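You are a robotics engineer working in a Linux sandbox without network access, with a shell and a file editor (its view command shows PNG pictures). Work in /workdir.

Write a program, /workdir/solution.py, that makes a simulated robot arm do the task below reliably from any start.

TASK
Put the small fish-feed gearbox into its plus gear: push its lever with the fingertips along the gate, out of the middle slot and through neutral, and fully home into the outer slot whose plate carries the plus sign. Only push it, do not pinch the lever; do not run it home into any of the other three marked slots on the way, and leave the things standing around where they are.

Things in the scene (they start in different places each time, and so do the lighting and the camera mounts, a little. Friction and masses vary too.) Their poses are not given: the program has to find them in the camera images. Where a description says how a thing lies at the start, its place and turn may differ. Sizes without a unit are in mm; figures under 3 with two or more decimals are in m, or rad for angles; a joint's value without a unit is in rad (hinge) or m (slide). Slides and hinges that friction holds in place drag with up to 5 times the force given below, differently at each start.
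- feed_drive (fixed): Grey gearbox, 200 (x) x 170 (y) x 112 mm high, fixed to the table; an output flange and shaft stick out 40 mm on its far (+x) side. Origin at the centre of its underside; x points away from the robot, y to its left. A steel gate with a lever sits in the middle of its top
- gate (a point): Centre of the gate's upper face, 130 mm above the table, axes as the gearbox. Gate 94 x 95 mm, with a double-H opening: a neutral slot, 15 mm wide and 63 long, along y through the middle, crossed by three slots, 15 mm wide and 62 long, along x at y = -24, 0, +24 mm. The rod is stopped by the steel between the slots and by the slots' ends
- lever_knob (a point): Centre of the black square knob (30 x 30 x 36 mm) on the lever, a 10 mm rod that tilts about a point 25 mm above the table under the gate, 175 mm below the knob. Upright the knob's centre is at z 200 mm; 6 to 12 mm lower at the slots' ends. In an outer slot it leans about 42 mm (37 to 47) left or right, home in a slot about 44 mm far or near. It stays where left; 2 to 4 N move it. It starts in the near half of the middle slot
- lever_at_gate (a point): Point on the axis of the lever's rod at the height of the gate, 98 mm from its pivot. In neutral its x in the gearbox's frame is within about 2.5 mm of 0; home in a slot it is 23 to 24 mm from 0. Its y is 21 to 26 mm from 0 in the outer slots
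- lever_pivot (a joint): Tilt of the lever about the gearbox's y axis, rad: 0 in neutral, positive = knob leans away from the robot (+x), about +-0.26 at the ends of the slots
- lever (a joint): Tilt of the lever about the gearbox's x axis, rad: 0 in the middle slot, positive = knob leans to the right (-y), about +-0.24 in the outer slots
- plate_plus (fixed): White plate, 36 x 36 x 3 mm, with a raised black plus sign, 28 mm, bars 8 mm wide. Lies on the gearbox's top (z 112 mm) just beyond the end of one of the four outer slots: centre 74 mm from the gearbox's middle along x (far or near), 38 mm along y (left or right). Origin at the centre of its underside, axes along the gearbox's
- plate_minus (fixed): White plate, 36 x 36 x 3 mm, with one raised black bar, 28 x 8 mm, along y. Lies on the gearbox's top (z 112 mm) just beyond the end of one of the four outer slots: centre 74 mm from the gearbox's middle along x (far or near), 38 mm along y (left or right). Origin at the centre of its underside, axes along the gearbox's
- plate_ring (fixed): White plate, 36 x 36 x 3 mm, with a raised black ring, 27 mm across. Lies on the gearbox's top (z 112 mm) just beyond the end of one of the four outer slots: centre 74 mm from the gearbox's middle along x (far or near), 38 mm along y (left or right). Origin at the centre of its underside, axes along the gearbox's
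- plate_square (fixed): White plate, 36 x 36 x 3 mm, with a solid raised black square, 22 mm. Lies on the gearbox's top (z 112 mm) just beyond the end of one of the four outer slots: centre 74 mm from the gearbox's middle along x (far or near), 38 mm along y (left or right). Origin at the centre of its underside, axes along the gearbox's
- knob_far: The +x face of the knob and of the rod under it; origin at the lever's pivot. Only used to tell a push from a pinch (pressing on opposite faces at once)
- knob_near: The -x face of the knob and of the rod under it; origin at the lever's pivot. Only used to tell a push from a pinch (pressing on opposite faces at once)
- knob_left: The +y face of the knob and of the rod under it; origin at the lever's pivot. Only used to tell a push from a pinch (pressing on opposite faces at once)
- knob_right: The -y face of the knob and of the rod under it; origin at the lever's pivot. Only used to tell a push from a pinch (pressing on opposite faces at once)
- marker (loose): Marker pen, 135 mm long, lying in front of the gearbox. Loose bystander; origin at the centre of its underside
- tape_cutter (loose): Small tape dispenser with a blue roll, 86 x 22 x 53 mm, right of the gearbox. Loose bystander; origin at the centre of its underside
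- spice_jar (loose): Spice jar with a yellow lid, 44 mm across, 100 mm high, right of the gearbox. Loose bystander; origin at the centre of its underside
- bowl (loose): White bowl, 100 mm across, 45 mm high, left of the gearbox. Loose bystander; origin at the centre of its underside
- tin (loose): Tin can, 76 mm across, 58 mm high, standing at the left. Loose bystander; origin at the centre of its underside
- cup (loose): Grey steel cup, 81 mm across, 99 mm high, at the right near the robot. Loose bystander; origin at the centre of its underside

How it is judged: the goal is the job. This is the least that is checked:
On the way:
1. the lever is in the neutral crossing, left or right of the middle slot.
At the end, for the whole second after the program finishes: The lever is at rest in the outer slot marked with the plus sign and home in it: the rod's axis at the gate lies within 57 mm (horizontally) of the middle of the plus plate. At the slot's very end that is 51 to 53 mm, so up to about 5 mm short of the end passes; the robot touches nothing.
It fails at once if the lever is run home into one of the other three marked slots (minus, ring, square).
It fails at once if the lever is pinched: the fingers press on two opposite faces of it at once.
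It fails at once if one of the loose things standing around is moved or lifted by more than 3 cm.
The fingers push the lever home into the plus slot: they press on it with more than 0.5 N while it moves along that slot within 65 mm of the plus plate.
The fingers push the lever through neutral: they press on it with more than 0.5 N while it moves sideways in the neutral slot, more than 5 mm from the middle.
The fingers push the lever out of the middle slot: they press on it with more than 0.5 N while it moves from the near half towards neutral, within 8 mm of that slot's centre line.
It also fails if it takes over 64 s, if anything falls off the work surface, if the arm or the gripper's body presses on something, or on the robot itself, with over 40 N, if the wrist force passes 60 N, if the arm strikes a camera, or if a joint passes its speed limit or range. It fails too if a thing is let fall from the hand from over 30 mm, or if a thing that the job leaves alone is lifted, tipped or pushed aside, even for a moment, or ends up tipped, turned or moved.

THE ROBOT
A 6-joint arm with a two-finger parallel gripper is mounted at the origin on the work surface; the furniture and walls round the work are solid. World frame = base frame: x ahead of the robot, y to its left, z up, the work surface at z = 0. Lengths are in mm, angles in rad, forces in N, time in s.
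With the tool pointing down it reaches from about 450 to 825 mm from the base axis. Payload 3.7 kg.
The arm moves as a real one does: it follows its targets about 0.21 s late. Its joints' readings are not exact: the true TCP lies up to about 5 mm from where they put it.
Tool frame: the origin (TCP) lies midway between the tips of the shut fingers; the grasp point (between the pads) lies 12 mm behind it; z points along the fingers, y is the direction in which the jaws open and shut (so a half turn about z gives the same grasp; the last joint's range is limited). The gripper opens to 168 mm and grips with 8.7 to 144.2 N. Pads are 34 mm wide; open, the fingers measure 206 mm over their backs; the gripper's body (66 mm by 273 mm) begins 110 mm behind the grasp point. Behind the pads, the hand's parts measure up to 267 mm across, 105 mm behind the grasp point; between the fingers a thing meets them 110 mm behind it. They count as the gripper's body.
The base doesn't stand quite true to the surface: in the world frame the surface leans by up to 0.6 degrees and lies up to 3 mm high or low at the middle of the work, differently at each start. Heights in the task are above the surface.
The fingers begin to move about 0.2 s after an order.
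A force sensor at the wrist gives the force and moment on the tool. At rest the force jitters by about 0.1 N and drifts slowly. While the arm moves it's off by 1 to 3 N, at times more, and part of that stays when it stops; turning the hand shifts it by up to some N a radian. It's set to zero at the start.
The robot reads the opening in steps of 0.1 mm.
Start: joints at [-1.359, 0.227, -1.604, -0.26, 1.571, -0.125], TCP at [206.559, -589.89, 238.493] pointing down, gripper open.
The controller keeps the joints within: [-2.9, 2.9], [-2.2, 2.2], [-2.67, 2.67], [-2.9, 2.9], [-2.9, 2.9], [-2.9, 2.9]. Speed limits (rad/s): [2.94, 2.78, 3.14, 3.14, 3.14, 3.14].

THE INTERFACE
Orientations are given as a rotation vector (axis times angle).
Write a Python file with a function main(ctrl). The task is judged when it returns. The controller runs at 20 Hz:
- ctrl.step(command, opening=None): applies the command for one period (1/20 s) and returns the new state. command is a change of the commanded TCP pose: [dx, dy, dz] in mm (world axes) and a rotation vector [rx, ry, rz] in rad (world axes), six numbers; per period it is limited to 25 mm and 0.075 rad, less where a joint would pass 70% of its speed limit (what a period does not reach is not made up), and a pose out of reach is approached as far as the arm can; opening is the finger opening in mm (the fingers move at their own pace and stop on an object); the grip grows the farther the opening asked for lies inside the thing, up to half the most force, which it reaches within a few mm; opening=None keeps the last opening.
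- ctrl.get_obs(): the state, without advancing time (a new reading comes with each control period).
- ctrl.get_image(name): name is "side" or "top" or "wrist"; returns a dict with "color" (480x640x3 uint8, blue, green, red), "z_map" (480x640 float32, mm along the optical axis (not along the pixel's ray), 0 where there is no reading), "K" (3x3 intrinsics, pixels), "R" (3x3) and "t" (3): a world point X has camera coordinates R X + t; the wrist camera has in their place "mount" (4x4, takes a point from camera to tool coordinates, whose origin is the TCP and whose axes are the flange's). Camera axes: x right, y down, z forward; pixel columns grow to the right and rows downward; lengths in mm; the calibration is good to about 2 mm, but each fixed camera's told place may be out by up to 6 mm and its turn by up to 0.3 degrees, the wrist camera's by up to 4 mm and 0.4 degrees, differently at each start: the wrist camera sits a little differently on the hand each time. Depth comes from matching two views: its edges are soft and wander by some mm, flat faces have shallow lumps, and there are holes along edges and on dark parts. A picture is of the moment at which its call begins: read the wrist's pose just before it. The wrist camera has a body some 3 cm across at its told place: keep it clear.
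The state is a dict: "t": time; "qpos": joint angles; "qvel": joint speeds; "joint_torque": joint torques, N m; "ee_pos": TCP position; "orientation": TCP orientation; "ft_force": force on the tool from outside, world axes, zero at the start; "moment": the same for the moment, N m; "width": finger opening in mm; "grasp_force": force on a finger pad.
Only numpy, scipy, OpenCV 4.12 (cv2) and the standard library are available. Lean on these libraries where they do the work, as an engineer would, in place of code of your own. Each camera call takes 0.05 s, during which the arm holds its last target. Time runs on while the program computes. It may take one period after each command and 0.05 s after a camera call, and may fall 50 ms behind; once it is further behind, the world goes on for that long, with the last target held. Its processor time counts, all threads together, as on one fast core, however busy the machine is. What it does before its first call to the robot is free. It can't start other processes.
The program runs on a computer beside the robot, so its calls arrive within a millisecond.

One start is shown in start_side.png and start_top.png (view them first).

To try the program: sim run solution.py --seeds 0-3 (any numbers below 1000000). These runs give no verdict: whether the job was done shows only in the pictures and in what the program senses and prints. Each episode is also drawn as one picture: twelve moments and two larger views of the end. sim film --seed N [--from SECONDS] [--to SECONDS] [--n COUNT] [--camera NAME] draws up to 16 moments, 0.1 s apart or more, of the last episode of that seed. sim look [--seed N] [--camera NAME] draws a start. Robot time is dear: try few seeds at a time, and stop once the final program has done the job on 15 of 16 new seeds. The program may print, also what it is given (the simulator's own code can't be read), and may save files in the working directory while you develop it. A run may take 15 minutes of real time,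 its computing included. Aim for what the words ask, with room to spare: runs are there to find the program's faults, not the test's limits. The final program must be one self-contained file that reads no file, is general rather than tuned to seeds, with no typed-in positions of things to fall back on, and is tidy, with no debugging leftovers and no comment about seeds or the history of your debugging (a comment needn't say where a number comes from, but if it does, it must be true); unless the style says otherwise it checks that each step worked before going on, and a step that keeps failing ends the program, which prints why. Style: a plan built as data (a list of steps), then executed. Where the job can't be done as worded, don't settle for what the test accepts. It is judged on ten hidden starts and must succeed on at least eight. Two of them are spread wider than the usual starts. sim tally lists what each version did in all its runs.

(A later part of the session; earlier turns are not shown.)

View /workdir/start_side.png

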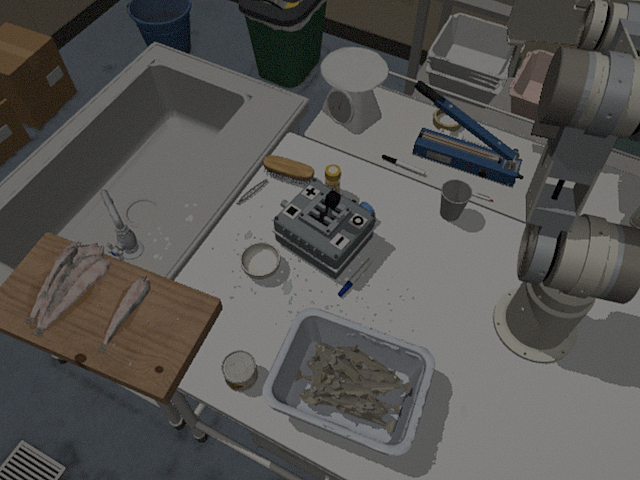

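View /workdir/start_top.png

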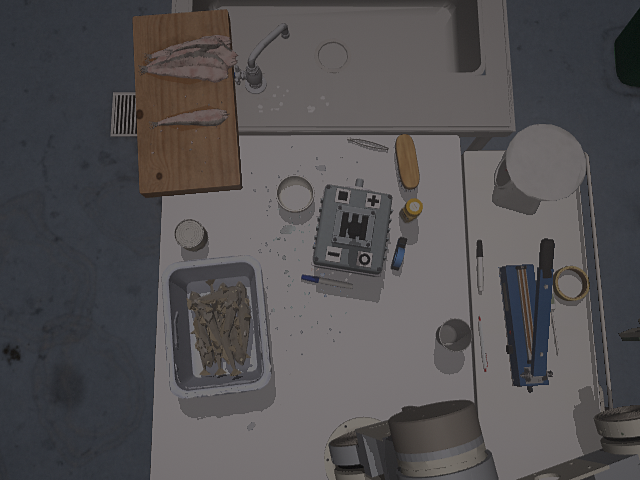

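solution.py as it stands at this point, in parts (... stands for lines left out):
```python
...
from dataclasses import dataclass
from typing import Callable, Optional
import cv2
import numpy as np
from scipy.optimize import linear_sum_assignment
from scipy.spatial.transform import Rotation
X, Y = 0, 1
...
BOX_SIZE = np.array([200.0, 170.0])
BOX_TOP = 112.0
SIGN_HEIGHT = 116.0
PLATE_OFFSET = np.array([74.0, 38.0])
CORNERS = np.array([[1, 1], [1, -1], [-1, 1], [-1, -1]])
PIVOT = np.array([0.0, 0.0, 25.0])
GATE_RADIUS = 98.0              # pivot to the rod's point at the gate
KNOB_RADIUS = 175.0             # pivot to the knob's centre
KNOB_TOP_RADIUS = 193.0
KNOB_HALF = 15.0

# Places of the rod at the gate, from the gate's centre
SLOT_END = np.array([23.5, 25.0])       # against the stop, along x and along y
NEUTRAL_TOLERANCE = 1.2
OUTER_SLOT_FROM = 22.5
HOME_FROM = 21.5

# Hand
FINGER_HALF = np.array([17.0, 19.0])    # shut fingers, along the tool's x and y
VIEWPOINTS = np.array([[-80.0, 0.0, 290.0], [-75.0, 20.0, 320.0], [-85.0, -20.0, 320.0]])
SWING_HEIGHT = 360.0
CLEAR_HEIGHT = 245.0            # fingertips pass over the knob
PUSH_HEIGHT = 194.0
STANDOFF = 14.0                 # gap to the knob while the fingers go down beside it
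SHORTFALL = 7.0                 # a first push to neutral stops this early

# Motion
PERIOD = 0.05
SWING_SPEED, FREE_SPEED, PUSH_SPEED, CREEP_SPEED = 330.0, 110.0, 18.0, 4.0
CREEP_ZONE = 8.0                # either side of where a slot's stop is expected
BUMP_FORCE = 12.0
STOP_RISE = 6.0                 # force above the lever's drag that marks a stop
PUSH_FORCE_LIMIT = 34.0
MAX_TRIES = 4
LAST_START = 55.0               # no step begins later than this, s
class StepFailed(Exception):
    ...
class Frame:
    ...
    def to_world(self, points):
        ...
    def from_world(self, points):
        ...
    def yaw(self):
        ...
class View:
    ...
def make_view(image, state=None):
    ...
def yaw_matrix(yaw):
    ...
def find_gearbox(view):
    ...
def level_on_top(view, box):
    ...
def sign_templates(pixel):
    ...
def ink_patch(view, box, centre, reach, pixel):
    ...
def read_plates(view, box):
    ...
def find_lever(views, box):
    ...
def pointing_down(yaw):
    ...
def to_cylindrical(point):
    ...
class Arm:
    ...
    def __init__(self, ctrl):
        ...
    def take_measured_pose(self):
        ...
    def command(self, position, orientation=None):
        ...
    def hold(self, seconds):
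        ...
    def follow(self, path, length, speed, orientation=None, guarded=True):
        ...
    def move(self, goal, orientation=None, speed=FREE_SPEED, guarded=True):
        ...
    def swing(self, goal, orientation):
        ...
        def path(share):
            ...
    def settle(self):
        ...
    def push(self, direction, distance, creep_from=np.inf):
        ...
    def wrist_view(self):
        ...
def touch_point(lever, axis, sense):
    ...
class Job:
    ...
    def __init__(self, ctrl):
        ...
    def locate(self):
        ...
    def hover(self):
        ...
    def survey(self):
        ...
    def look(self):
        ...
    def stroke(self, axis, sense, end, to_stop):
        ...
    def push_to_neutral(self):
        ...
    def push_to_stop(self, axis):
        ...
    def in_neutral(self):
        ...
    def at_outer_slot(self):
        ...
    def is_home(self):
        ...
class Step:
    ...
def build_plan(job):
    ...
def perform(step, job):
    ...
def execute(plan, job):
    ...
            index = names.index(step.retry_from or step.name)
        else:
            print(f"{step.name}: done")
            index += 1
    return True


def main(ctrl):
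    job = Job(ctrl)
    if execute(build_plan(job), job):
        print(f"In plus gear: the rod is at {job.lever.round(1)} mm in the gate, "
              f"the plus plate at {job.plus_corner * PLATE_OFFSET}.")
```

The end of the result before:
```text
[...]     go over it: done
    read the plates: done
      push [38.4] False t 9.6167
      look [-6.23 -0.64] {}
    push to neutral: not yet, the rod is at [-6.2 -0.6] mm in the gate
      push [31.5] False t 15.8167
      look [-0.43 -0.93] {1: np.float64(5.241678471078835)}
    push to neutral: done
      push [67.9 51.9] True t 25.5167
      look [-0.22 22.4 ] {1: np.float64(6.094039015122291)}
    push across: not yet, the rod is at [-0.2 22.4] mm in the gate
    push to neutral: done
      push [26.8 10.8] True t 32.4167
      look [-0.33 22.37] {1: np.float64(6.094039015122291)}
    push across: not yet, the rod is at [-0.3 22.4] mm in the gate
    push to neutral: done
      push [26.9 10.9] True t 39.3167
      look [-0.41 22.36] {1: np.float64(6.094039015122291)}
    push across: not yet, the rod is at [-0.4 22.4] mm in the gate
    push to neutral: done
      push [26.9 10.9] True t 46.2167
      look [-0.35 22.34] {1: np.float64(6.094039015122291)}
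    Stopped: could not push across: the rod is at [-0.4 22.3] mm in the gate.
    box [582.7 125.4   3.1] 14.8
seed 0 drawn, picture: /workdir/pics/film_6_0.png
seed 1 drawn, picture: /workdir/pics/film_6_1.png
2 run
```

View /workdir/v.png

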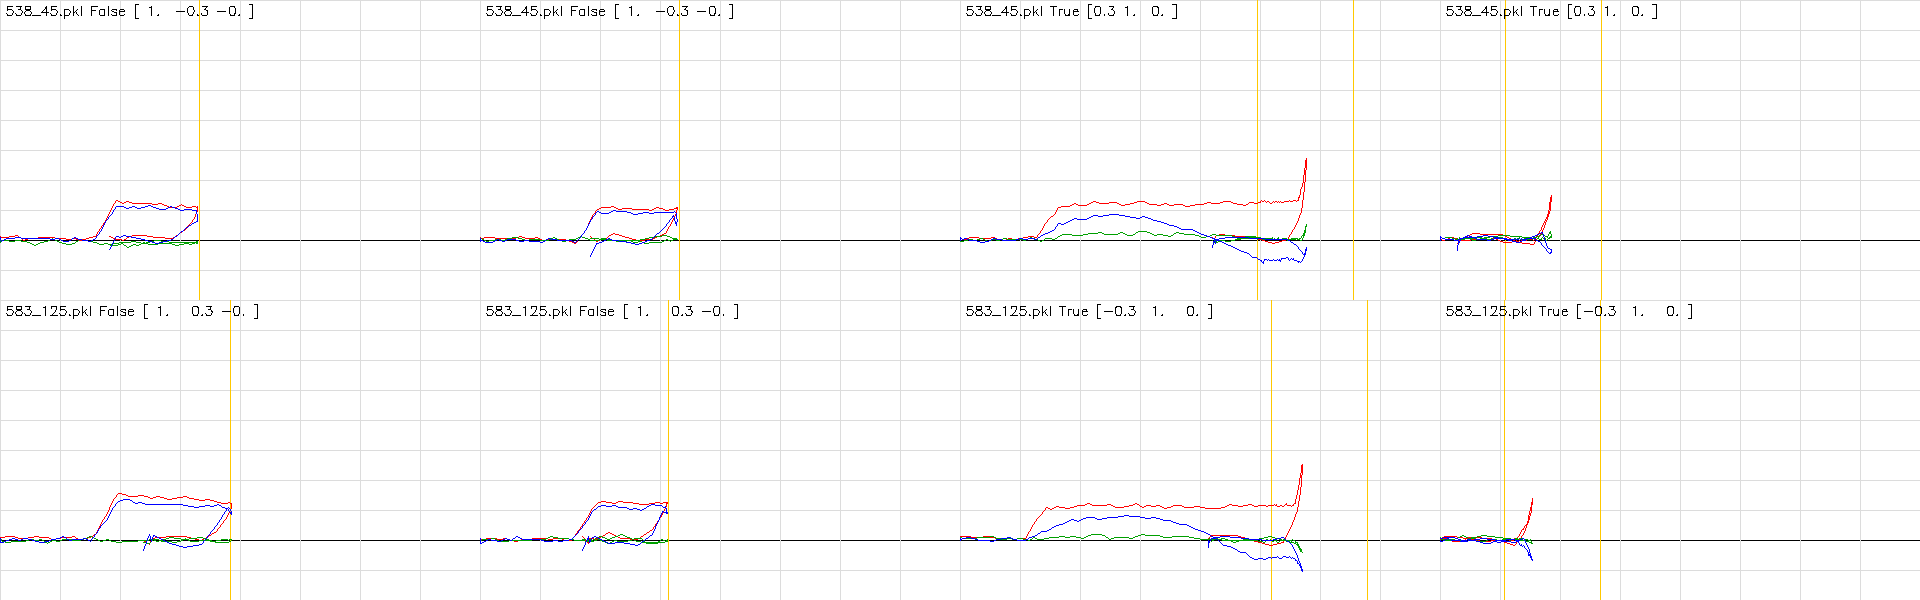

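```bash
cd /workdir; cat > pr.py <<'E'
import numpy as np,pickle,sys,cv2
np.set_printoptions(precision=2,suppress=True,linewidth=200)
d=pickle.load(open('data/run_538_45.pkl','rb')); L=d['log']
C=np.cumsum([c[:3] for c,_ in L],0)
for n in (3,4,5):
    i,j,u,a,r=d['pushes'][n]; print(n,a)
    for k in range(max(i,j-24),j+16):
        o=L[k][1]; F=o['ft_force']-L[i-1][1]['ft_force']
        print(f"{(C[k]-C[i-1])@u:.2f} {(o['ee_pos']-L[i-1][1]['ee_pos'])@u:.2f}",F@d['box'][0],o['width'])
print('swing')
for k in range(0,130,4): print(L[k][1]['t'],C[k]+[206.5,-589.7,238.3],L[k][1]['ee_pos'],L[k][1]['qpos'])
ims=[s[1]['color'] for s in d['shots'][1::2]]
g=lambda c:cv2.resize((255*(c[20:280,210:460]/255.)**.6).astype(np.uint8),None,fx=2,fy=2,interpolation=cv2.INTER_CUBIC)
cv2.imwrite('v2.png',np.vstack([np.hstack([g(c) for c in ims[:3]]),np.hstack([g(c) for c in ims[3:6]])]))
E
python3 pr.py
```

View /workdir/v2.png

```text
3 (np.float64(26.86433139315204), np.float64(10.864331393152039))
15.70 15.04 [-0.23 -0.12  0.27] 0.438
15.90 15.24 [-0.19 -0.16  0.28] 0.438
16.10 15.44 [-0.07 -0.05  0.21] 0.438
16.30 15.64 [-0.35  0.03  0.24] 0.438
16.50 15.84 [-0.33 -0.26  0.25] 0.438
16.70 16.02 [-0.38 -0.5   0.  ] 0.438
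16.90 16.20 [-0.32 -0.93 -0.05] 0.438
17.10 16.38 [-0.35 -1.   -0.25] 0.438
17.30 16.56 [-0.07 -1.23 -0.27] 0.438
17.50 16.70 [-0.13 -1.59 -0.44] 0.438
17.70 16.84 [-0.13 -1.81 -0.56] 0.438
17.90 16.99 [-0.15 -2.11 -0.59] 0.438
18.10 17.15 [-0.45 -2.33 -0.92] 0.438
18.30 17.31 [-0.3  -2.81 -1.02] 0.438
18.50 17.48 [-0.3  -2.89 -1.13] 0.438
18.70 17.64 [-0.17 -3.37 -1.35] 0.438
18.90 17.79 [ 0.01 -3.62 -1.52] 0.438
19.10 17.93 [-0.13 -4.13 -1.83] 0.438
19.30 18.07 [-0.29 -4.61 -1.94] 0.438
19.50 18.20 [-0.37 -5.39 -2.15] 0.438
19.70 18.30 [-0.22 -6.08 -2.19] 0.438
19.90 18.37 [-0.34 -6.38 -2.18] 0.438
20.10 18.45 [-0.52 -6.85 -1.97] 0.438
16.27 18.52 [-0.46 -7.18 -1.91] 0.438
15.23 18.54 [-0.59 -7.36 -1.53] 0.438
12.64 18.39 [-1.42 -5.15 -1.59] 0.438
9.27 17.85 [-0.36 -3.64 -1.16] 0.438
5.90 17.01 [-0.95 -1.34  1.31] 0.438
3.31 15.52 [-0.18  0.72  0.61] 0.438
2.27 13.07 [-0.51  0.38 -0.38] 0.438
2.27 10.20 [-0.69 -0.85  0.28] 0.438
2.27 7.58 [-0.41 -0.92  0.7 ] 0.438
2.27 5.60 [ 0.12 -1.02  0.45] 0.438
2.27 4.35 [-0.36 -0.66  0.41] 0.438
2.27 3.64 [-0.1  -0.19  0.26] 0.438
2.27 3.28 [-0.48 -0.15 -0.35] 0.438
2.27 3.11 [0.44 0.4  0.08] 0.438
2.27 2.84 [-0.24  0.6  -1.8 ] 0.438
2.27 2.65 [-1.08  0.35 -2.09] 0.438
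2.27 2.61 [-0.27 -0.26 -1.68] 0.438
4 (np.float64(63.048245876403655), np.float64(47.048245876403655))
50.70 50.21 [ 4.96 -0.47 -2.61] 0.438
50.90 50.39 [ 5.06 -0.64 -2.56] 0.438
51.10 50.58 [ 4.92 -0.56 -2.66] 0.438
51.30 50.78 [ 5.15 -0.6  -2.68] 0.438
51.50 50.98 [ 5.13 -0.56 -2.68] 0.438
51.70 51.18 [ 5.11 -0.68 -2.64] 0.438
51.90 51.38 [ 5.17 -0.74 -2.68] 0.438
52.10 51.58 [ 5.17 -0.7  -2.69] 0.438
52.30 51.78 [ 5.09 -0.49 -2.66] 0.438
52.50 51.98 [ 5.19 -0.59 -2.73] 0.438
52.70 52.18 [ 5.22 -0.54 -2.82] 0.438
52.90 52.38 [ 5.14 -0.41 -2.66] 0.438
53.10 52.58 [ 5.   -0.65 -2.92] 0.438
53.30 52.76 [ 5.23 -0.65 -3.03] 0.438
53.50 52.94 [ 5.66 -0.47 -3.26] 0.438
53.70 53.11 [ 6.5  -0.48 -3.49] 0.438
53.90 53.26 [ 6.92 -0.57 -3.62] 0.438
54.10 53.40 [ 7.7  -0.62 -3.86] 0.438
54.30 53.54 [ 8.6  -0.35 -4.4 ] 0.438
54.50 53.67 [ 9.1  -0.33 -4.83] 0.438
54.70 53.80 [ 9.81 -0.14 -5.26] 0.438
54.90 53.93 [10.74  0.1  -5.69] 0.438
55.10 54.05 [11.52  0.19 -6.01] 0.438
52.07 54.17 [12.67  0.53 -6.47] 0.438
51.03 54.19 [12.1   0.32 -5.61] 0.438
48.44 54.11 [10.27 -0.17 -5.  ] 0.438
45.07 53.56 [ 4.22 -1.56 -2.17] 0.438
41.70 52.39 [ 1.33 -0.86 -1.11] 0.438
39.10 50.60 [-0.78 -0.42  0.2 ] 0.438
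38.07 48.16 [-0.5  -0.28  0.63] 0.438
38.07 45.40 [-0.03  0.21  0.42] 0.438
38.07 43.02 [ 0.34  0.43 -0.14] 0.438
38.07 41.38 [ 0.71 -0.23 -0.17] 0.438
38.07 40.38 [ 0.42  0.   -0.51] 0.438
38.07 39.74 [ 0.06 -0.26 -0.45] 0.438
38.07 39.30 [-0.04 -0.46 -0.16] 0.438
38.07 39.10 [ 0.   -0.49 -0.44] 0.438
38.07 39.22 [-0.17 -0.59 -1.57] 0.438
38.07 39.37 [-0.47  0.22 -2.02] 0.438
38.07 39.29 [-0.52  0.08 -1.36] 0.438
5 (np.float64(26.56460220820837), np.float64(10.56460220820837))
13.60 12.93 [-0.04 -0.23  0.21] 0.438
13.80 13.13 [-0.08 -0.05  0.2 ] 0.438
14.00 13.33 [-0.12 -0.12  0.26] 0.438
14.20 13.54 [-0.03 -0.03 -0.01] 0.438
14.40 13.74 [-0.13  0.03 -0.01] 0.438
14.60 13.94 [-0.13  0.04 -0.07] 0.438
14.80 14.15 [-0.03  0.1  -0.03] 0.438
15.00 14.34 [-0.04  0.11 -0.09] 0.438
15.20 14.53 [ 0.38  0.   -0.09] 0.438
15.40 14.72 [ 0.47 -0.12 -0.42] 0.438
15.60 14.90 [ 0.83 -0.1  -0.35] 0.438
15.80 15.09 [ 1.03 -0.19 -0.64] 0.438
16.00 15.28 [ 1.58 -0.22 -0.7 ] 0.438
16.20 15.47 [ 1.72 -0.41 -0.85] 0.438
16.40 15.66 [ 1.8  -0.2  -1.08] 0.438
16.60 15.86 [ 2.13 -0.49 -1.47] 0.438
16.80 16.05 [ 2.72 -0.46 -1.28] 0.438
17.00 16.24 [ 2.94 -0.31 -1.64] 0.438
17.20 16.42 [ 3.6  -0.32 -2.05] 0.438
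17.40 16.60 [ 4.34 -0.46 -2.43] 0.438
17.60 16.77 [ 5.05 -0.32 -2.92] 0.438
17.80 16.91 [ 6.05 -0.26 -3.47] 0.438
18.00 17.05 [ 6.82 -0.32 -3.8 ] 0.438
15.07 17.18 [ 7.48 -0.04 -4.26] 0.438
14.03 17.21 [ 7.51 -0.03 -3.24] 0.438
11.44 17.14 [ 5.92 -0.43 -2.78] 0.438
8.07 16.57 [ 2.61 -0.99 -1.75] 0.438
4.70 15.29 [ 0.65 -0.92 -0.37] 0.438
2.10 13.26 [-0.48  0.02  0.56] 0.438
1.07 10.72 [-0.38  0.45  0.1 ] 0.438
1.07 8.03 [0.49 0.45 0.43] 0.438
1.07 5.74 [0.59 0.46 0.01] 0.438
1.07 4.16 [ 0.59 -0.05 -0.14] 0.438
1.07 3.20 [ 0.65  0.08 -0.26] 0.438
1.07 2.58 [ 0.18 -0.39 -0.12] 0.438
1.07 2.16 [-0.04 -0.32  0.28] 0.438
1.07 1.99 [-0.12  0.06 -0.21] 0.438
1.07 2.13 [-0.05 -0.11 -0.99] 0.438
1.07 2.30 [-0.67 -0.15 -1.28] 0.438
1.07 2.23 [-0.11 -0.07 -0.92] 0.438
swing
0.2083 [ 206.5  -589.7   238.97] [ 206.53 -589.74  238.36] [-1.36  0.23 -1.6  -0.26  1.57 -0.13]
0.4083 [ 206.5  -589.7   253.05] [ 206.51 -589.66  240.43] [-1.36  0.23 -1.6  -0.25  1.57 -0.13]
0.6083 [ 206.5 -589.7  279.6] [ 206.55 -589.85  255.06] [-1.36  0.22 -1.57 -0.21  1.57 -0.13]
0.8083 [ 206.5  -589.7   310.96] [ 206.65 -590.3   281.31] [-1.36  0.2  -1.5  -0.13  1.57 -0.13]
1.0083 [ 206.5  -589.7   339.43] [ 206.7  -590.57  311.94] [-1.36  0.19 -1.42 -0.04  1.57 -0.13]
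1.2083 [ 206.5  -589.7   357.35] [ 206.72 -590.61  339.97] [-1.36  0.19 -1.33  0.04  1.57 -0.13]
1.4083 [ 211.26 -586.99  359.95] [ 206.7  -590.51  357.32] [-1.36  0.2  -1.28  0.09  1.57 -0.13]
1.6083 [ 245.61 -565.71  359.95] [ 214.07 -585.69  358.75] [-1.35  0.2  -1.27  0.11  1.57 -0.12]
1.8083 [ 302.76 -522.52  359.95] [ 248.92 -563.26  359.15] [-1.28  0.17 -1.29  0.11  1.57 -0.1 ]
2.0083 [ 368.46 -456.73  359.95] [ 304.93 -520.48  359.59] [-1.17  0.13 -1.34  0.1   1.57 -0.07]
2.2083 [ 428.74 -371.05  359.95] [ 369.22 -455.68  359.82] [-1.02  0.08 -1.4   0.1   1.57 -0.03]
2.4083 [ 472.86 -272.76  359.95] [ 426.03 -374.71  360.03] [-0.86  0.02 -1.46  0.09  1.57  0.  ]
2.6083 [ 495.83 -172.43  359.95] [ 466.96 -283.86  360.24] [-0.69 -0.04 -1.52  0.09  1.57  0.04]
2.8083 [499.14 -81.11 359.95] [ 489.33 -187.48  360.64] [-0.52 -0.11 -1.58  0.1   1.57  0.08]
3.0083 [489.48  -7.68 359.95] [492.92 -97.04 360.93] [-0.35 -0.17 -1.64  0.11  1.57  0.13]
3.2083 [476.14  42.12 359.95] [483.65 -24.02 361.05] [-0.21 -0.23 -1.68  0.12  1.57  0.16]
3.4083 [468.09  64.74 359.95] [470.68  25.55 361.14] [-0.11 -0.27 -1.71  0.13  1.57  0.19]
3.6083 [467.7   65.74 350.49] [462.82  47.6  360.51] [-0.07 -0.29 -1.73  0.13  1.57  0.2 ]
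3.8083 [467.7   65.74 320.92] [461.7   49.89 347.43] [-0.06 -0.29 -1.77  0.09  1.57  0.2 ]
4.0083 [467.7   65.74 294.41] [461.14  50.16 320.17] [-0.06 -0.3  -1.86  0.01  1.57  0.2 ]
4.2083 [467.7   65.74 289.95] [460.27  50.29 296.89] [-0.06 -0.3  -1.93 -0.05  1.57  0.2 ]
4.4083 [467.7   65.74 289.95] [461.03  50.86 291.59] [-0.06 -0.3  -1.94 -0.08  1.57  0.2 ]
4.6083 [467.7   65.74 289.95] [461.13  51.21 290.69] [-0.06 -0.3  -1.95 -0.08  1.57  0.2 ]
4.8083 [474.63  79.3  302.17] [461.41  52.49 291.01] [-0.06 -0.29 -1.94 -0.08  1.57  0.21]
5.0083 [483.74  97.14 318.26] [468.82  65.82 303.88] [-0.03 -0.27 -1.89 -0.05  1.57  0.24]
5.2083 [484.31  98.25 319.26] [476.12  80.75 315.63] [ 0.01 -0.24 -1.83 -0.02  1.57  0.27]
5.4083 [484.31  98.25 319.26] [477.18  83.13 318.71] [ 0.01 -0.24 -1.81 -0.01  1.57  0.27]
5.7083 [484.16  97.96 318.26] [477.5   83.44 319.48] [ 0.01 -0.23 -1.81 -0.01  1.57  0.27]
5.9083 [481.43  92.36 299.23] [477.67  83.23 316.61] [ 0.01 -0.23 -1.82 -0.02  1.57  0.27]
6.1083 [477.31  83.93 270.58] [474.61  77.79 297.25] [-0.   -0.24 -1.89 -0.07  1.57  0.27]
6.3083 [474.57  78.34 251.55] [470.55  69.9  271.07] [-0.02 -0.25 -1.97 -0.15  1.57  0.27]
6.5083 [474.44  78.09 247.14] [467.76  64.77 254.01] [-0.03 -0.25 -2.02 -0.2   1.57  0.27]
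6.7083 [474.48  78.25 234.89] [468.37  63.9  247.98] [-0.03 -0.25 -2.04 -0.23  1.57  0.27]
```

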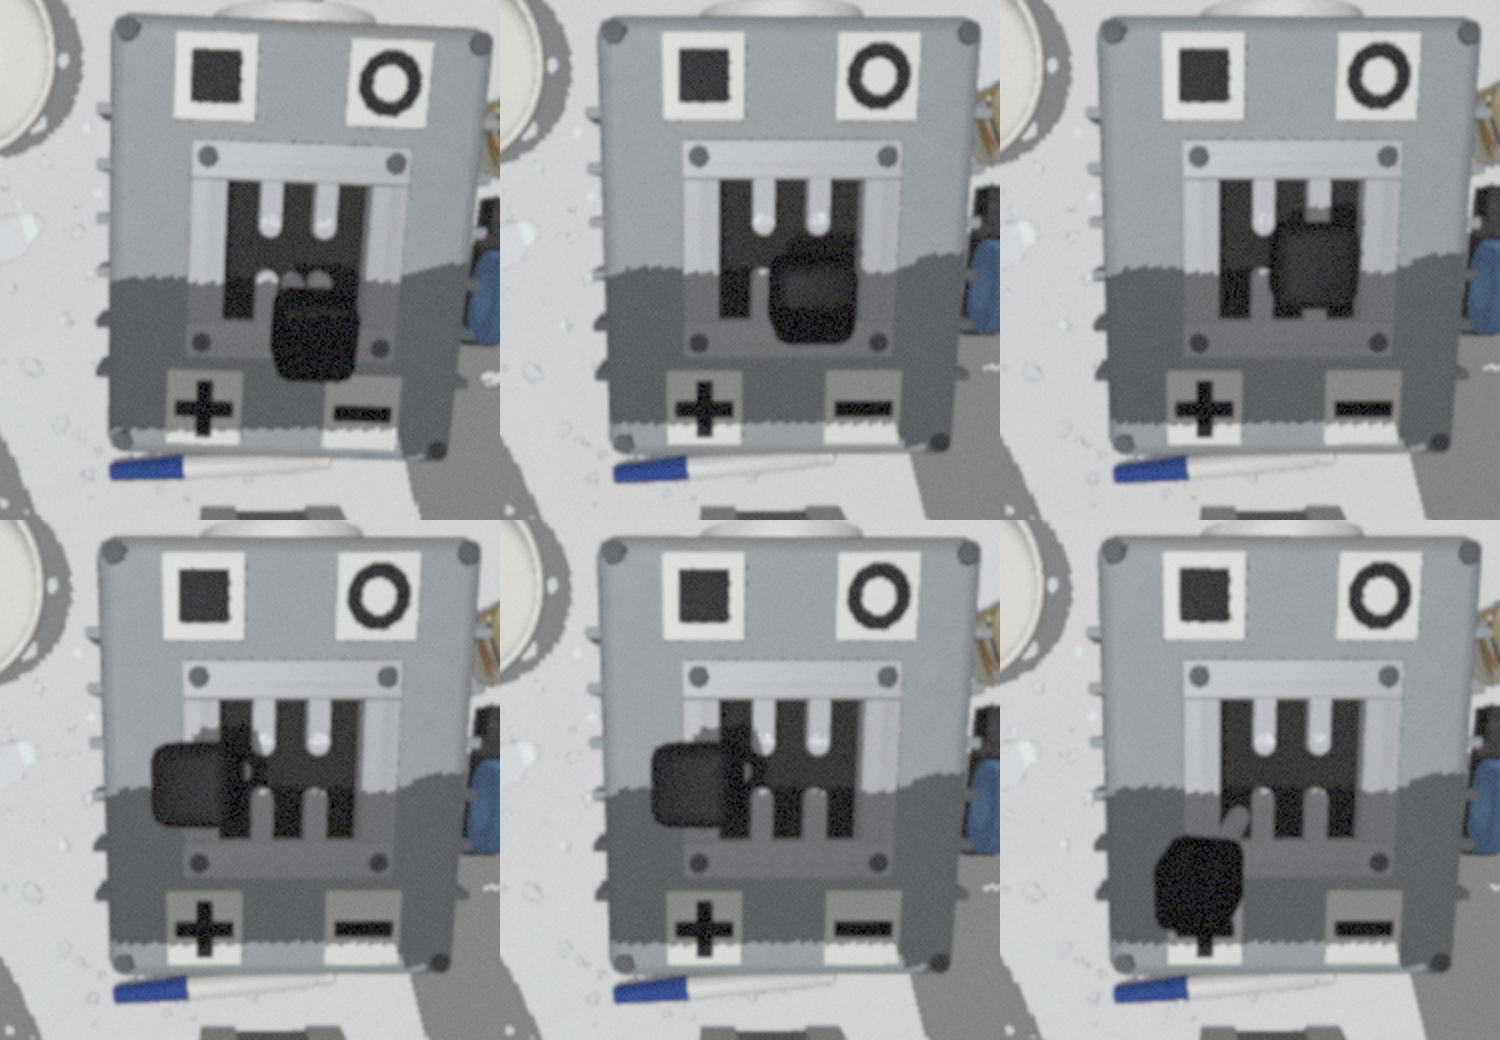

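```bash
cd /workdir; cat > sil.py <<'E'
import numpy as np,pickle,sys,cv2,solution as S
from scipy.spatial.transform import Rotation as Rot
np.set_printoptions(precision=2,suppress=True,linewidth=200)
rng=np.random.default_rng(0); sph=rng.normal(size=(300,3)); sph/=np.linalg.norm(sph,axis=1)[:,None]
def knob(l,r=6):
    b=-np.arcsin(l[1]/98); a=np.arcsin(l[0]/98/np.cos(b))
    P=np.sign(sph)*(np.array([15,15,18])-r)+r*sph+[0,0,175]
    return Rot.from_euler('xy',[b,a]).apply(P)+S.PIVOT
def proj(v,b,P):
    q=v.camera.from_world(b.to_world(P))@v.intrinsics.T; return q[:,:2]/q[:,2:]
out=[]
for f,idx in (('data/run_538_45.pkl',(1,5,9,11)),('data/run_583_125.pkl',(1,5,7,9))):
    d=pickle.load(open(f,'rb')); b0=S.Frame(*d['box']); row=[]
    for n in range(1,len(d['shots'])):
        o,im=d['shots'][n]; v=S.make_view(im,o)
        try: b,_=S.read_plates(v,S.level_on_top(v,b0))
        except S.StepFailed as e: b=b0
        l=S.find_lever([v],b)
        A=b.from_world(v.points)-S.PIVOT; r=np.linalg.norm(A,axis=1); k=(np.linalg.norm(A[:,:2]-l*193/98,axis=1)<7)&(A[:,2]>150)
        G=A[(abs(abs(A[:,0])-39)<4)&(abs(A[:,1])<25)&(abs(A[:,2]-105)<6)]
        print(n,b0.from_world(b.origin),b0.from_world(b.to_world([0,0,112])),l,S.find_lever([v],b0),'r %.2f gate %.2f'%(np.median(r[k]),np.median(G[:,2])+25))
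        if n in idx:
            z=5; c=cv2.resize((255*(im['color']/255.)**.5).astype(np.uint8),None,fx=z,fy=z,interpolation=cv2.INTER_CUBIC)
            px=lambda P:((proj(v,b,np.array(P,float))+.5)*z-.5).round().astype(np.int32)
            h=px(knob(l)); cv2.polylines(c,[cv2.convexHull(h)],True,(0,0,255))
            for sx,sy in((31,31.5),(47,47.5)): cv2.polylines(c,[px([[sx,sy,130],[sx,-sy,130],[-sx,-sy,130],[-sx,sy,130]])],True,(0,255,0))
            m=((h.mean(0)+px([[0,0,130]])[0])/2).astype(int); row.append(c[m[1]-330:m[1]+330,m[0]-250:m[0]+250])
    out.append(np.hstack(row))
cv2.imwrite('v2.png',np.vstack(out))
E
python3 sil.py
```

View /workdir/v2.png

```text
1 [ 0.  0. -0.] [ -0.  -0. 112.] [-13.42   0.08] [-13.42   0.08] r 193.41 gate 130.05
2 [-0.    0.06 -0.04] [ -0.    -0.   111.96] [-13.43   0.  ] [-13.43  -0.02] r 193.32 gate 130.05
3 [ 0.06 -0.05  0.05] [  0.     0.   112.05] [-6.79  0.03] [-6.81  0.06] r 193.29 gate 130.04
4 [ 0.01  0.04 -0.02] [ -0.    -0.   111.98] [-6.45 -0.11] [-6.46 -0.13] r 193.24 gate 130.11
5 [0.06 0.12 0.01] [  0.    -0.   112.01] [-0.12  0.36] [-0.14  0.31] r 193.17 gate 130.01
6 [0.12 0.07 0.01] [ -0.     0.   112.01] [-0.24  0.21] [-0.3   0.18] r 193.28 gate 130.09
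7 [0.06 0.03 0.04] [  0.    -0.   112.04] [ 0.08 22.38] [ 0.06 22.37] r 193.17 gate 130.06
8 [0.09 0.04 0.03] [ -0.    -0.   112.03] [-0.3  22.42] [-0.33 22.4 ] r 193.27 gate 130.00
9 [0.   0.04 0.08] [ -0.    -0.   112.08] [-0.21 22.59] [-0.21 22.57] r 193.38 gate 130.00
10 [ 0.02 -0.04 -0.  ] [ -0.  -0. 112.] [-0.09 22.7 ] [-0.1  22.71] r 193.17 gate 130.08
11 [0. 0. 0.] [ -0.  -0. 112.] [-20.94  22.37] [-20.94  22.37] r 434.48 gate 130.19
12 [0. 0. 0.] [ -0.  -0. 112.] [-21.01  22.23] [-21.01  22.23] r 434.77 gate 130.17
13 [0. 0. 0.] [ -0.  -0. 112.] [-20.88  22.33] [-20.88  22.33] r 434.46 gate 130.05
14 [0. 0. 0.] [ -0.  -0. 112.] [-20.94  22.46] [-20.94  22.46] r 434.81 gate 130.12
15 [0. 0. 0.] [ -0.  -0. 112.] [-21.07  22.46] [-21.07  22.46] r 434.26 gate 130.13
16 [0. 0. 0.] [ -0.  -0. 112.] [-20.99  22.37] [-20.99  22.37] r 434.73 gate 130.18
1 [-0.  0.  0.] [  0.  -0. 112.] [-16.12  -0.77] [-16.12  -0.77] r 193.17 gate 130.02
2 [ 0.22 -0.03  0.04] [  0.12   0.   112.04] [-15.94  -0.97] [-15.92  -0.94] r 193.18 gate 129.94
3 [ 0.19  0.06 -0.02] [  0.12  -0.   111.98] [-6.3  -0.67] [-6.26 -0.69] r 193.33 gate 130.20
4 [ 0.11  0.01 -0.  ] [ -0.   0. 112.] [-6.2  -0.62] [-6.25 -0.62] r 193.11 gate 130.09
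5 [ 0.04 -0.01  0.03] [  0.    -0.   112.03] [-0.43 -0.99] [-0.45 -0.99] r 193.14 gate 129.98
6 [ 0.25 -0.02  0.01] [  0.12   0.   112.01] [-0.43 -0.95] [-0.42 -0.94] r 193.05 gate 130.02
7 [0.04 0.01 0.03] [  0.    -0.   112.03] [-0.19 22.41] [-0.21 22.4 ] r 193.26 gate 129.96
8 [0.19 0.02 0.01] [  0.12  -0.   112.01] [-0.24 22.33] [-0.17 22.33] r 193.33 gate 130.07
9 [ 0.08  0.01 -0.  ] [  0.  -0. 112.] [-0.26 22.37] [-0.3  22.36] r 193.13 gate 130.14
10 [ 0.22 -0.01  0.01] [  0.12   0.   112.01] [-0.35 22.38] [-0.31 22.38] r 193.20 gate 130.05
11 [0.06 0.03 0.02] [  0.    -0.   112.02] [-0.39 22.36] [-0.42 22.35] r 193.29 gate 130.01
12 [ 0.19 -0.01  0.04] [  0.12   0.   112.04] [-0.24 22.44] [-0.18 22.44] r 193.24 gate 129.99
13 [0.06 0.05 0.01] [ -0.     0.   112.01] [-0.3  22.34] [-0.32 22.31] r 193.30 gate 129.94
14 [0.22 0.05 0.02] [  0.12  -0.   112.02] [-0.41 22.4 ] [-0.37 22.38] r 193.21 gate 129.98
```

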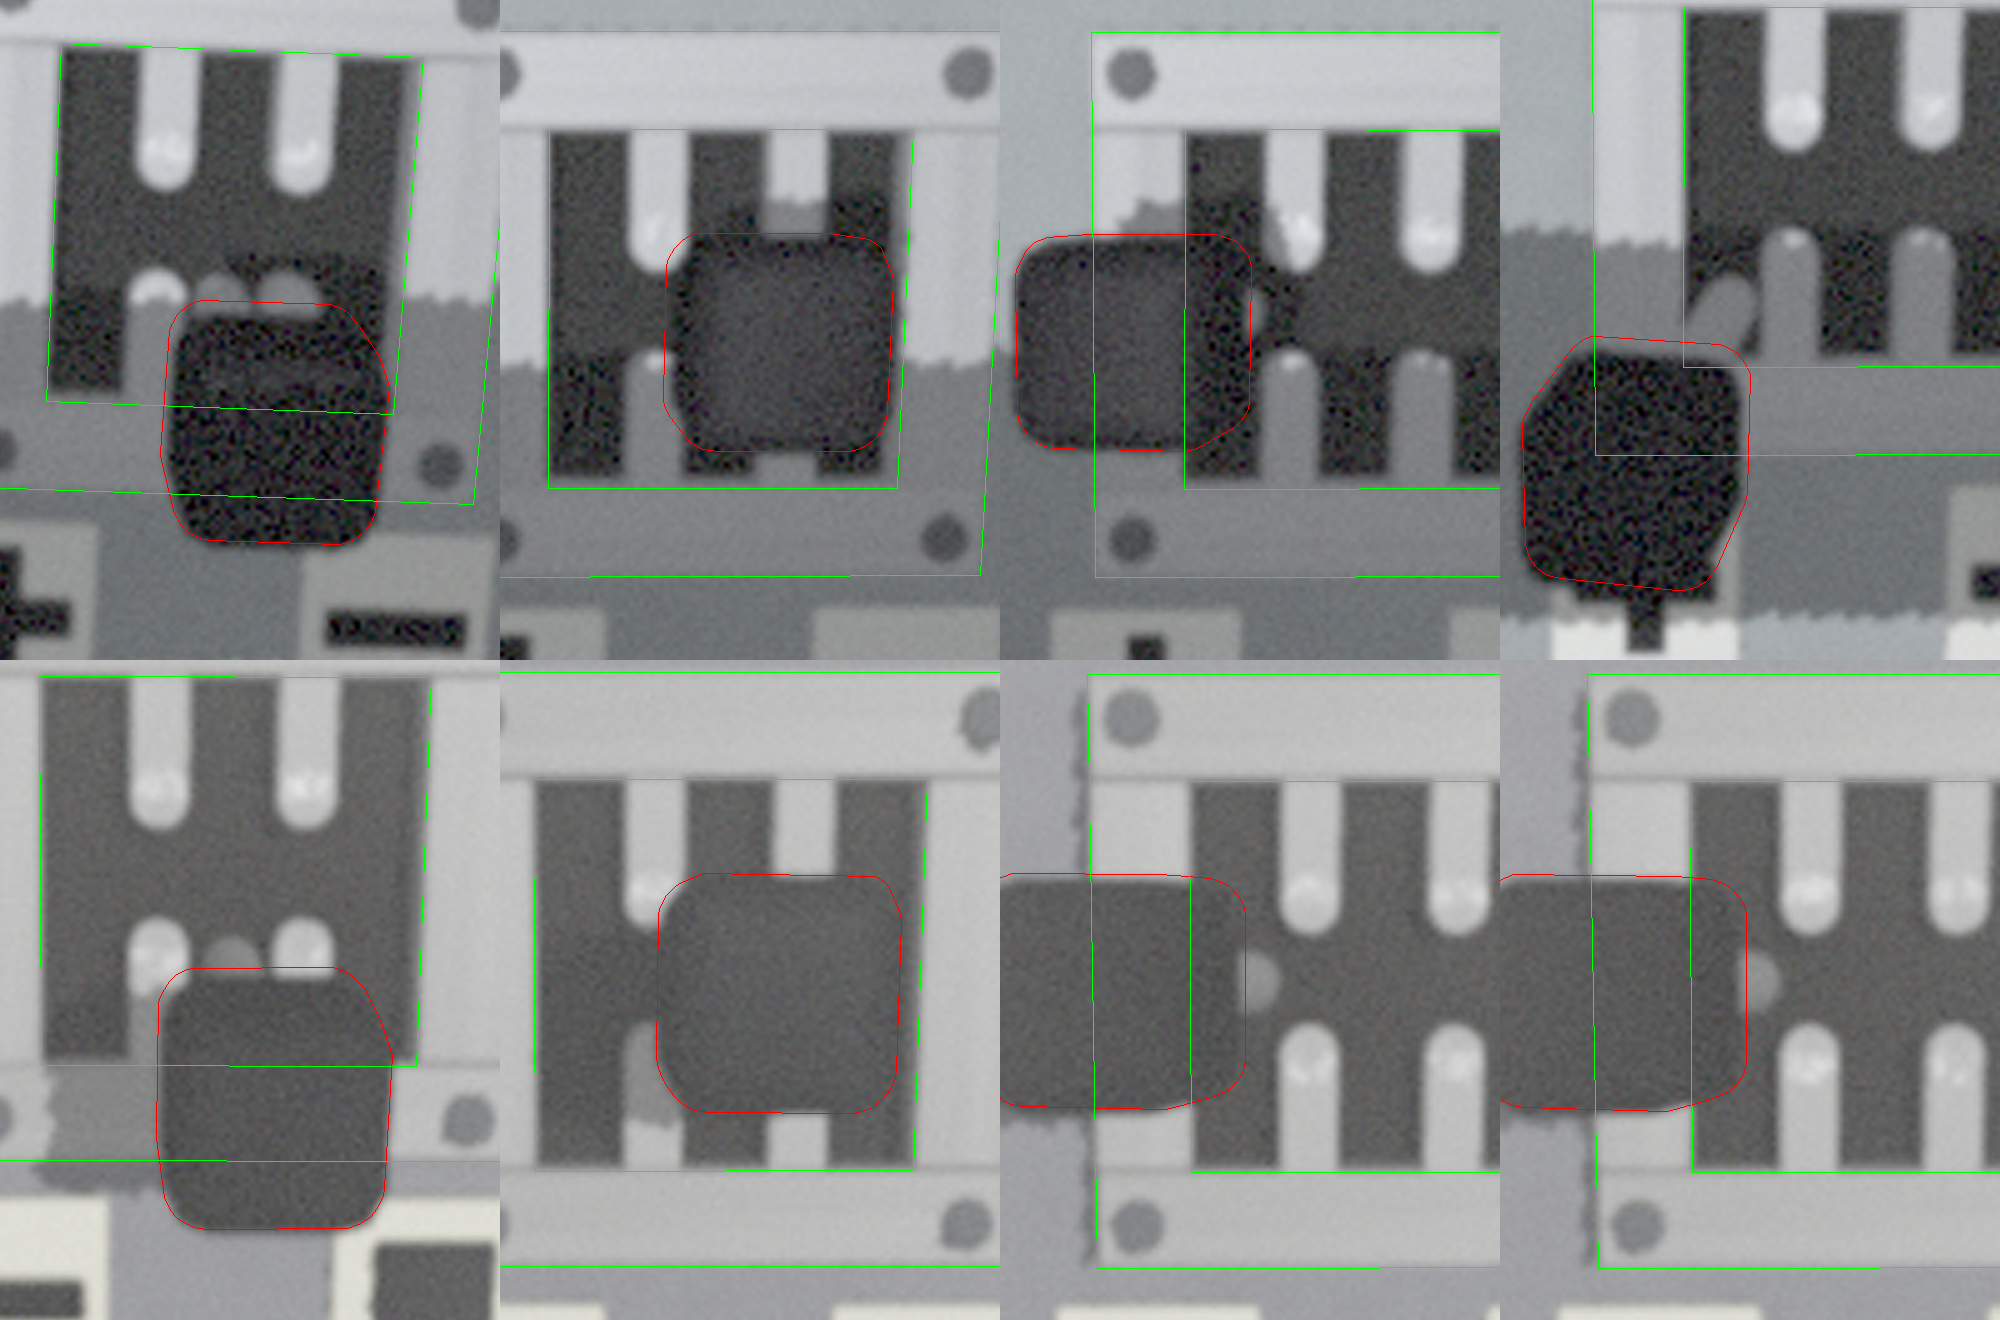

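```bash
cd /workdir; python3 - <<'E'
s=open('solution.py').read()
s=s.replace("SWING_SPEED, FREE_SPEED, PUSH_SPEED, CREEP_SPEED = 330.0","SWING_SPEED, FREE_SPEED, PUSH_SPEED, CREEP_SPEED = 270.0").replace("OUTER_SLOT_FROM = 22.5","OUTER_SLOT_FROM = 21.0").replace("HOME_FROM = 21.5","HOME_FROM = 20.0")
open('solution.py','w').write(s)
s=s.replace("SHORTFALL = 7.0","SHORTFALL = -5.5")
s+='''
def main(ctrl):
    import pickle
    job=Job(ctrl); execute(build_plan(job)[:5],job); print(job.lever)
    a=job.arm; b=job.box; u=b.rotation[:,0]
    start=touch_point(job.lever,0,1); start[0]-=14
    a.move(b.to_world(np.append(start[:2],CLEAR_HEIGHT))); a.move(b.to_world(start)); a.settle()
    f0=a.state['ft_force'].copy(); F=lambda:-(a.state['ft_force']-f0)@u
    shots=[]
    def shot(tag):
        a.hold(.4); o=ctrl.get_obs(); shots.append((tag,o,[ctrl.get_image('wrist') for _ in range(2)])); print(tag,b.from_world(o['ee_pos']).round(2),((o['ft_force']-f0)@b.rotation).round(1))
    a.move(a.position+44*u,speed=18,guarded=False); shot('slide')
    for lim in (12,20,28):
        while F()<lim: a.command(a.position+.15*u)
        shot(f'load{lim}'); p=a.position.copy()
        a.move(p-12*u,guarded=False); shot('rel')
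        if lim==12: a.hold(1.5); shot('rel later')
        if lim<28: a.move(p-4*u,speed=18,guarded=False)
    job.look(); print(job.lever)
    pickle.dump(dict(shots=shots,box=(b.rotation,b.origin)),open('/workdir/data/exp.pkl','wb'))
'''
open('exp.py','w').write(s)
E
sim run exp.py --seeds 1
cat > e2.py <<'E'
import numpy as np,pickle,cv2,solution as S
d=pickle.load(open('data/exp.pkl','rb')); b=S.Frame(*d['box']); row=[]
for tag,o,ims in d['shots']:
    v=S.make_view(ims[0],o); g=np.mean([cv2.cvtColor(i['color'],cv2.COLOR_BGR2GRAY) for i in ims],0).astype(np.float32)
    def prof(xs,ys,z):
        P=np.stack(np.broadcast_arrays(xs[:,None],ys[None],z),-1); q=v.camera.from_world(b.to_world(P))@v.intrinsics.T
        return cv2.remap(g,(q[...,:2]/q[...,2:]).astype(np.float32),None,1).mean(1)
    def edge(xs,p):
        dp=np.abs(np.gradient(cv2.GaussianBlur(p[:,None],(0,0),4)[:,0])); i=dp.argmax(); w=slice(max(i-12,0),i+13); return (xs[w]*dp[w]).sum()/dp[w].sum()
    xs=np.arange(45,70,.1); xg=np.arange(24,38,.1)
    print(tag,'knob far edge %.2f'%edge(xs,prof(xs,np.arange(38,48.),203.)),'gate edge %.2f'%edge(xg,prof(xg,np.arange(-5,5.),130.)),'lever',S.find_lever([S.make_view(i,o) for i in ims],b) if tag.startswith('rel') and 0 else '')
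    row.append(ims[0]['color'][100:340,250:490])
cv2.imwrite('v2.png',cv2.resize(np.vstack([np.hstack(row[:4]),np.hstack(row[4:8])]),None,fx=2,fy=2))
E
python3 e2.py
```

View /workdir/v2.png

```text
seed 1: ran (46.36 s, 0.11 s of it while the program computed)
  peaks (forces smoothed over 0.04 s; joint_speed as a share of its limit): {'wrist_N': 36.58, 'joint_speed': 0.25}
  printed:
    find the gearbox: done
    go over it: done
    read the plates: done
    push to neutral: done
    push across: done
    [ 0.19887306 22.44489217]
    slide [ -1.68  40.03 194.17] [-5.3  0.9  4. ]
    load12 [ 13.7   40.04 192.63] [-15.4  -0.3   3.6]
    rel [  3.45  40.09 194.2 ] [-0.1  0.  -0.2]
    rel later [  3.14  39.96 194.15] [-0.   0.1 -0. ]
    load20 [ 14.76  39.83 193.38] [-24.    0.4   9.6]
    rel [  4.48  39.99 194.24] [-0.1  0.5 -0.3]
    load28 [ 15.37  39.8  193.23] [-33.3   0.1  15.6]
    rel [  5.6   40.17 194.19] [-0.2  0.  -0.3]
    [22.16647488 22.33670183]
seed 1 drawn, picture: /workdir/pics/film_7_1.png
1 run
slide knob far edge 65.20 gate edge 31.39 lever 
load12 knob far edge 57.33 gate edge 31.13 lever 
rel knob far edge 66.88 gate edge 31.49 lever 
rel later knob far edge 66.62 gate edge 31.39 lever 
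load20 knob far edge 58.14 gate edge 31.38 lever 
rel knob far edge 67.03 gate edge 31.38 lever 
load28 knob far edge 58.74 gate edge 31.33 lever 
rel knob far edge 67.46 gate edge 31.49 lever
```

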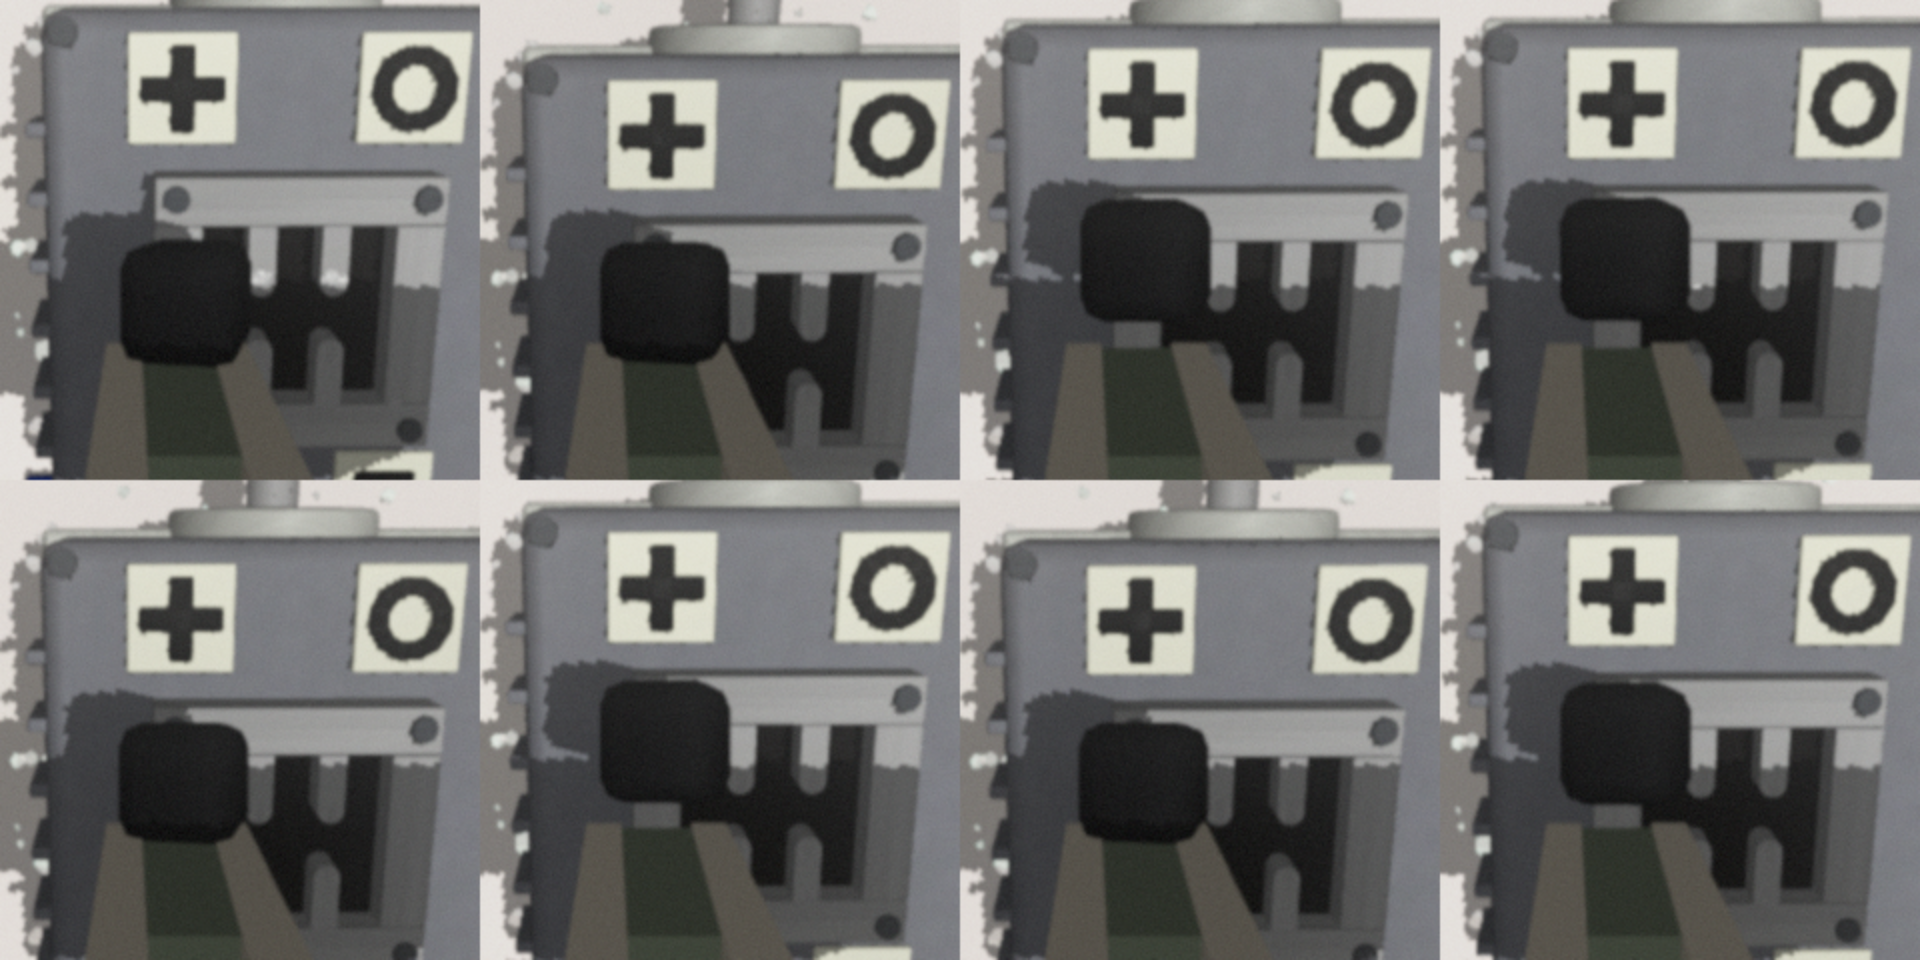

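```bash
cd /workdir; python3 - <<'E'
s=open('e2.py').read()
s=s.replace("edge(xs,prof(xs,np.arange(38,48.),203.))","xs[np.argmax(prof(xs,np.arange(36,44.),203.)>38)]").replace("xs=np.arange(45,70,.1)","xs=np.arange(32,70,.05)")
exec(s)
E
```

```text
slide knob far edge 41.45 gate edge 31.39 lever 
load12 knob far edge 56.60 gate edge 31.13 lever 
rel knob far edge 56.25 gate edge 31.49 lever 
rel later knob far edge 56.15 gate edge 31.39 lever 
load20 knob far edge 57.25 gate edge 31.38 lever 
rel knob far edge 57.00 gate edge 31.38 lever 
load28 knob far edge 57.95 gate edge 31.33 lever 
rel knob far edge 57.75 gate edge 31.49 lever
```

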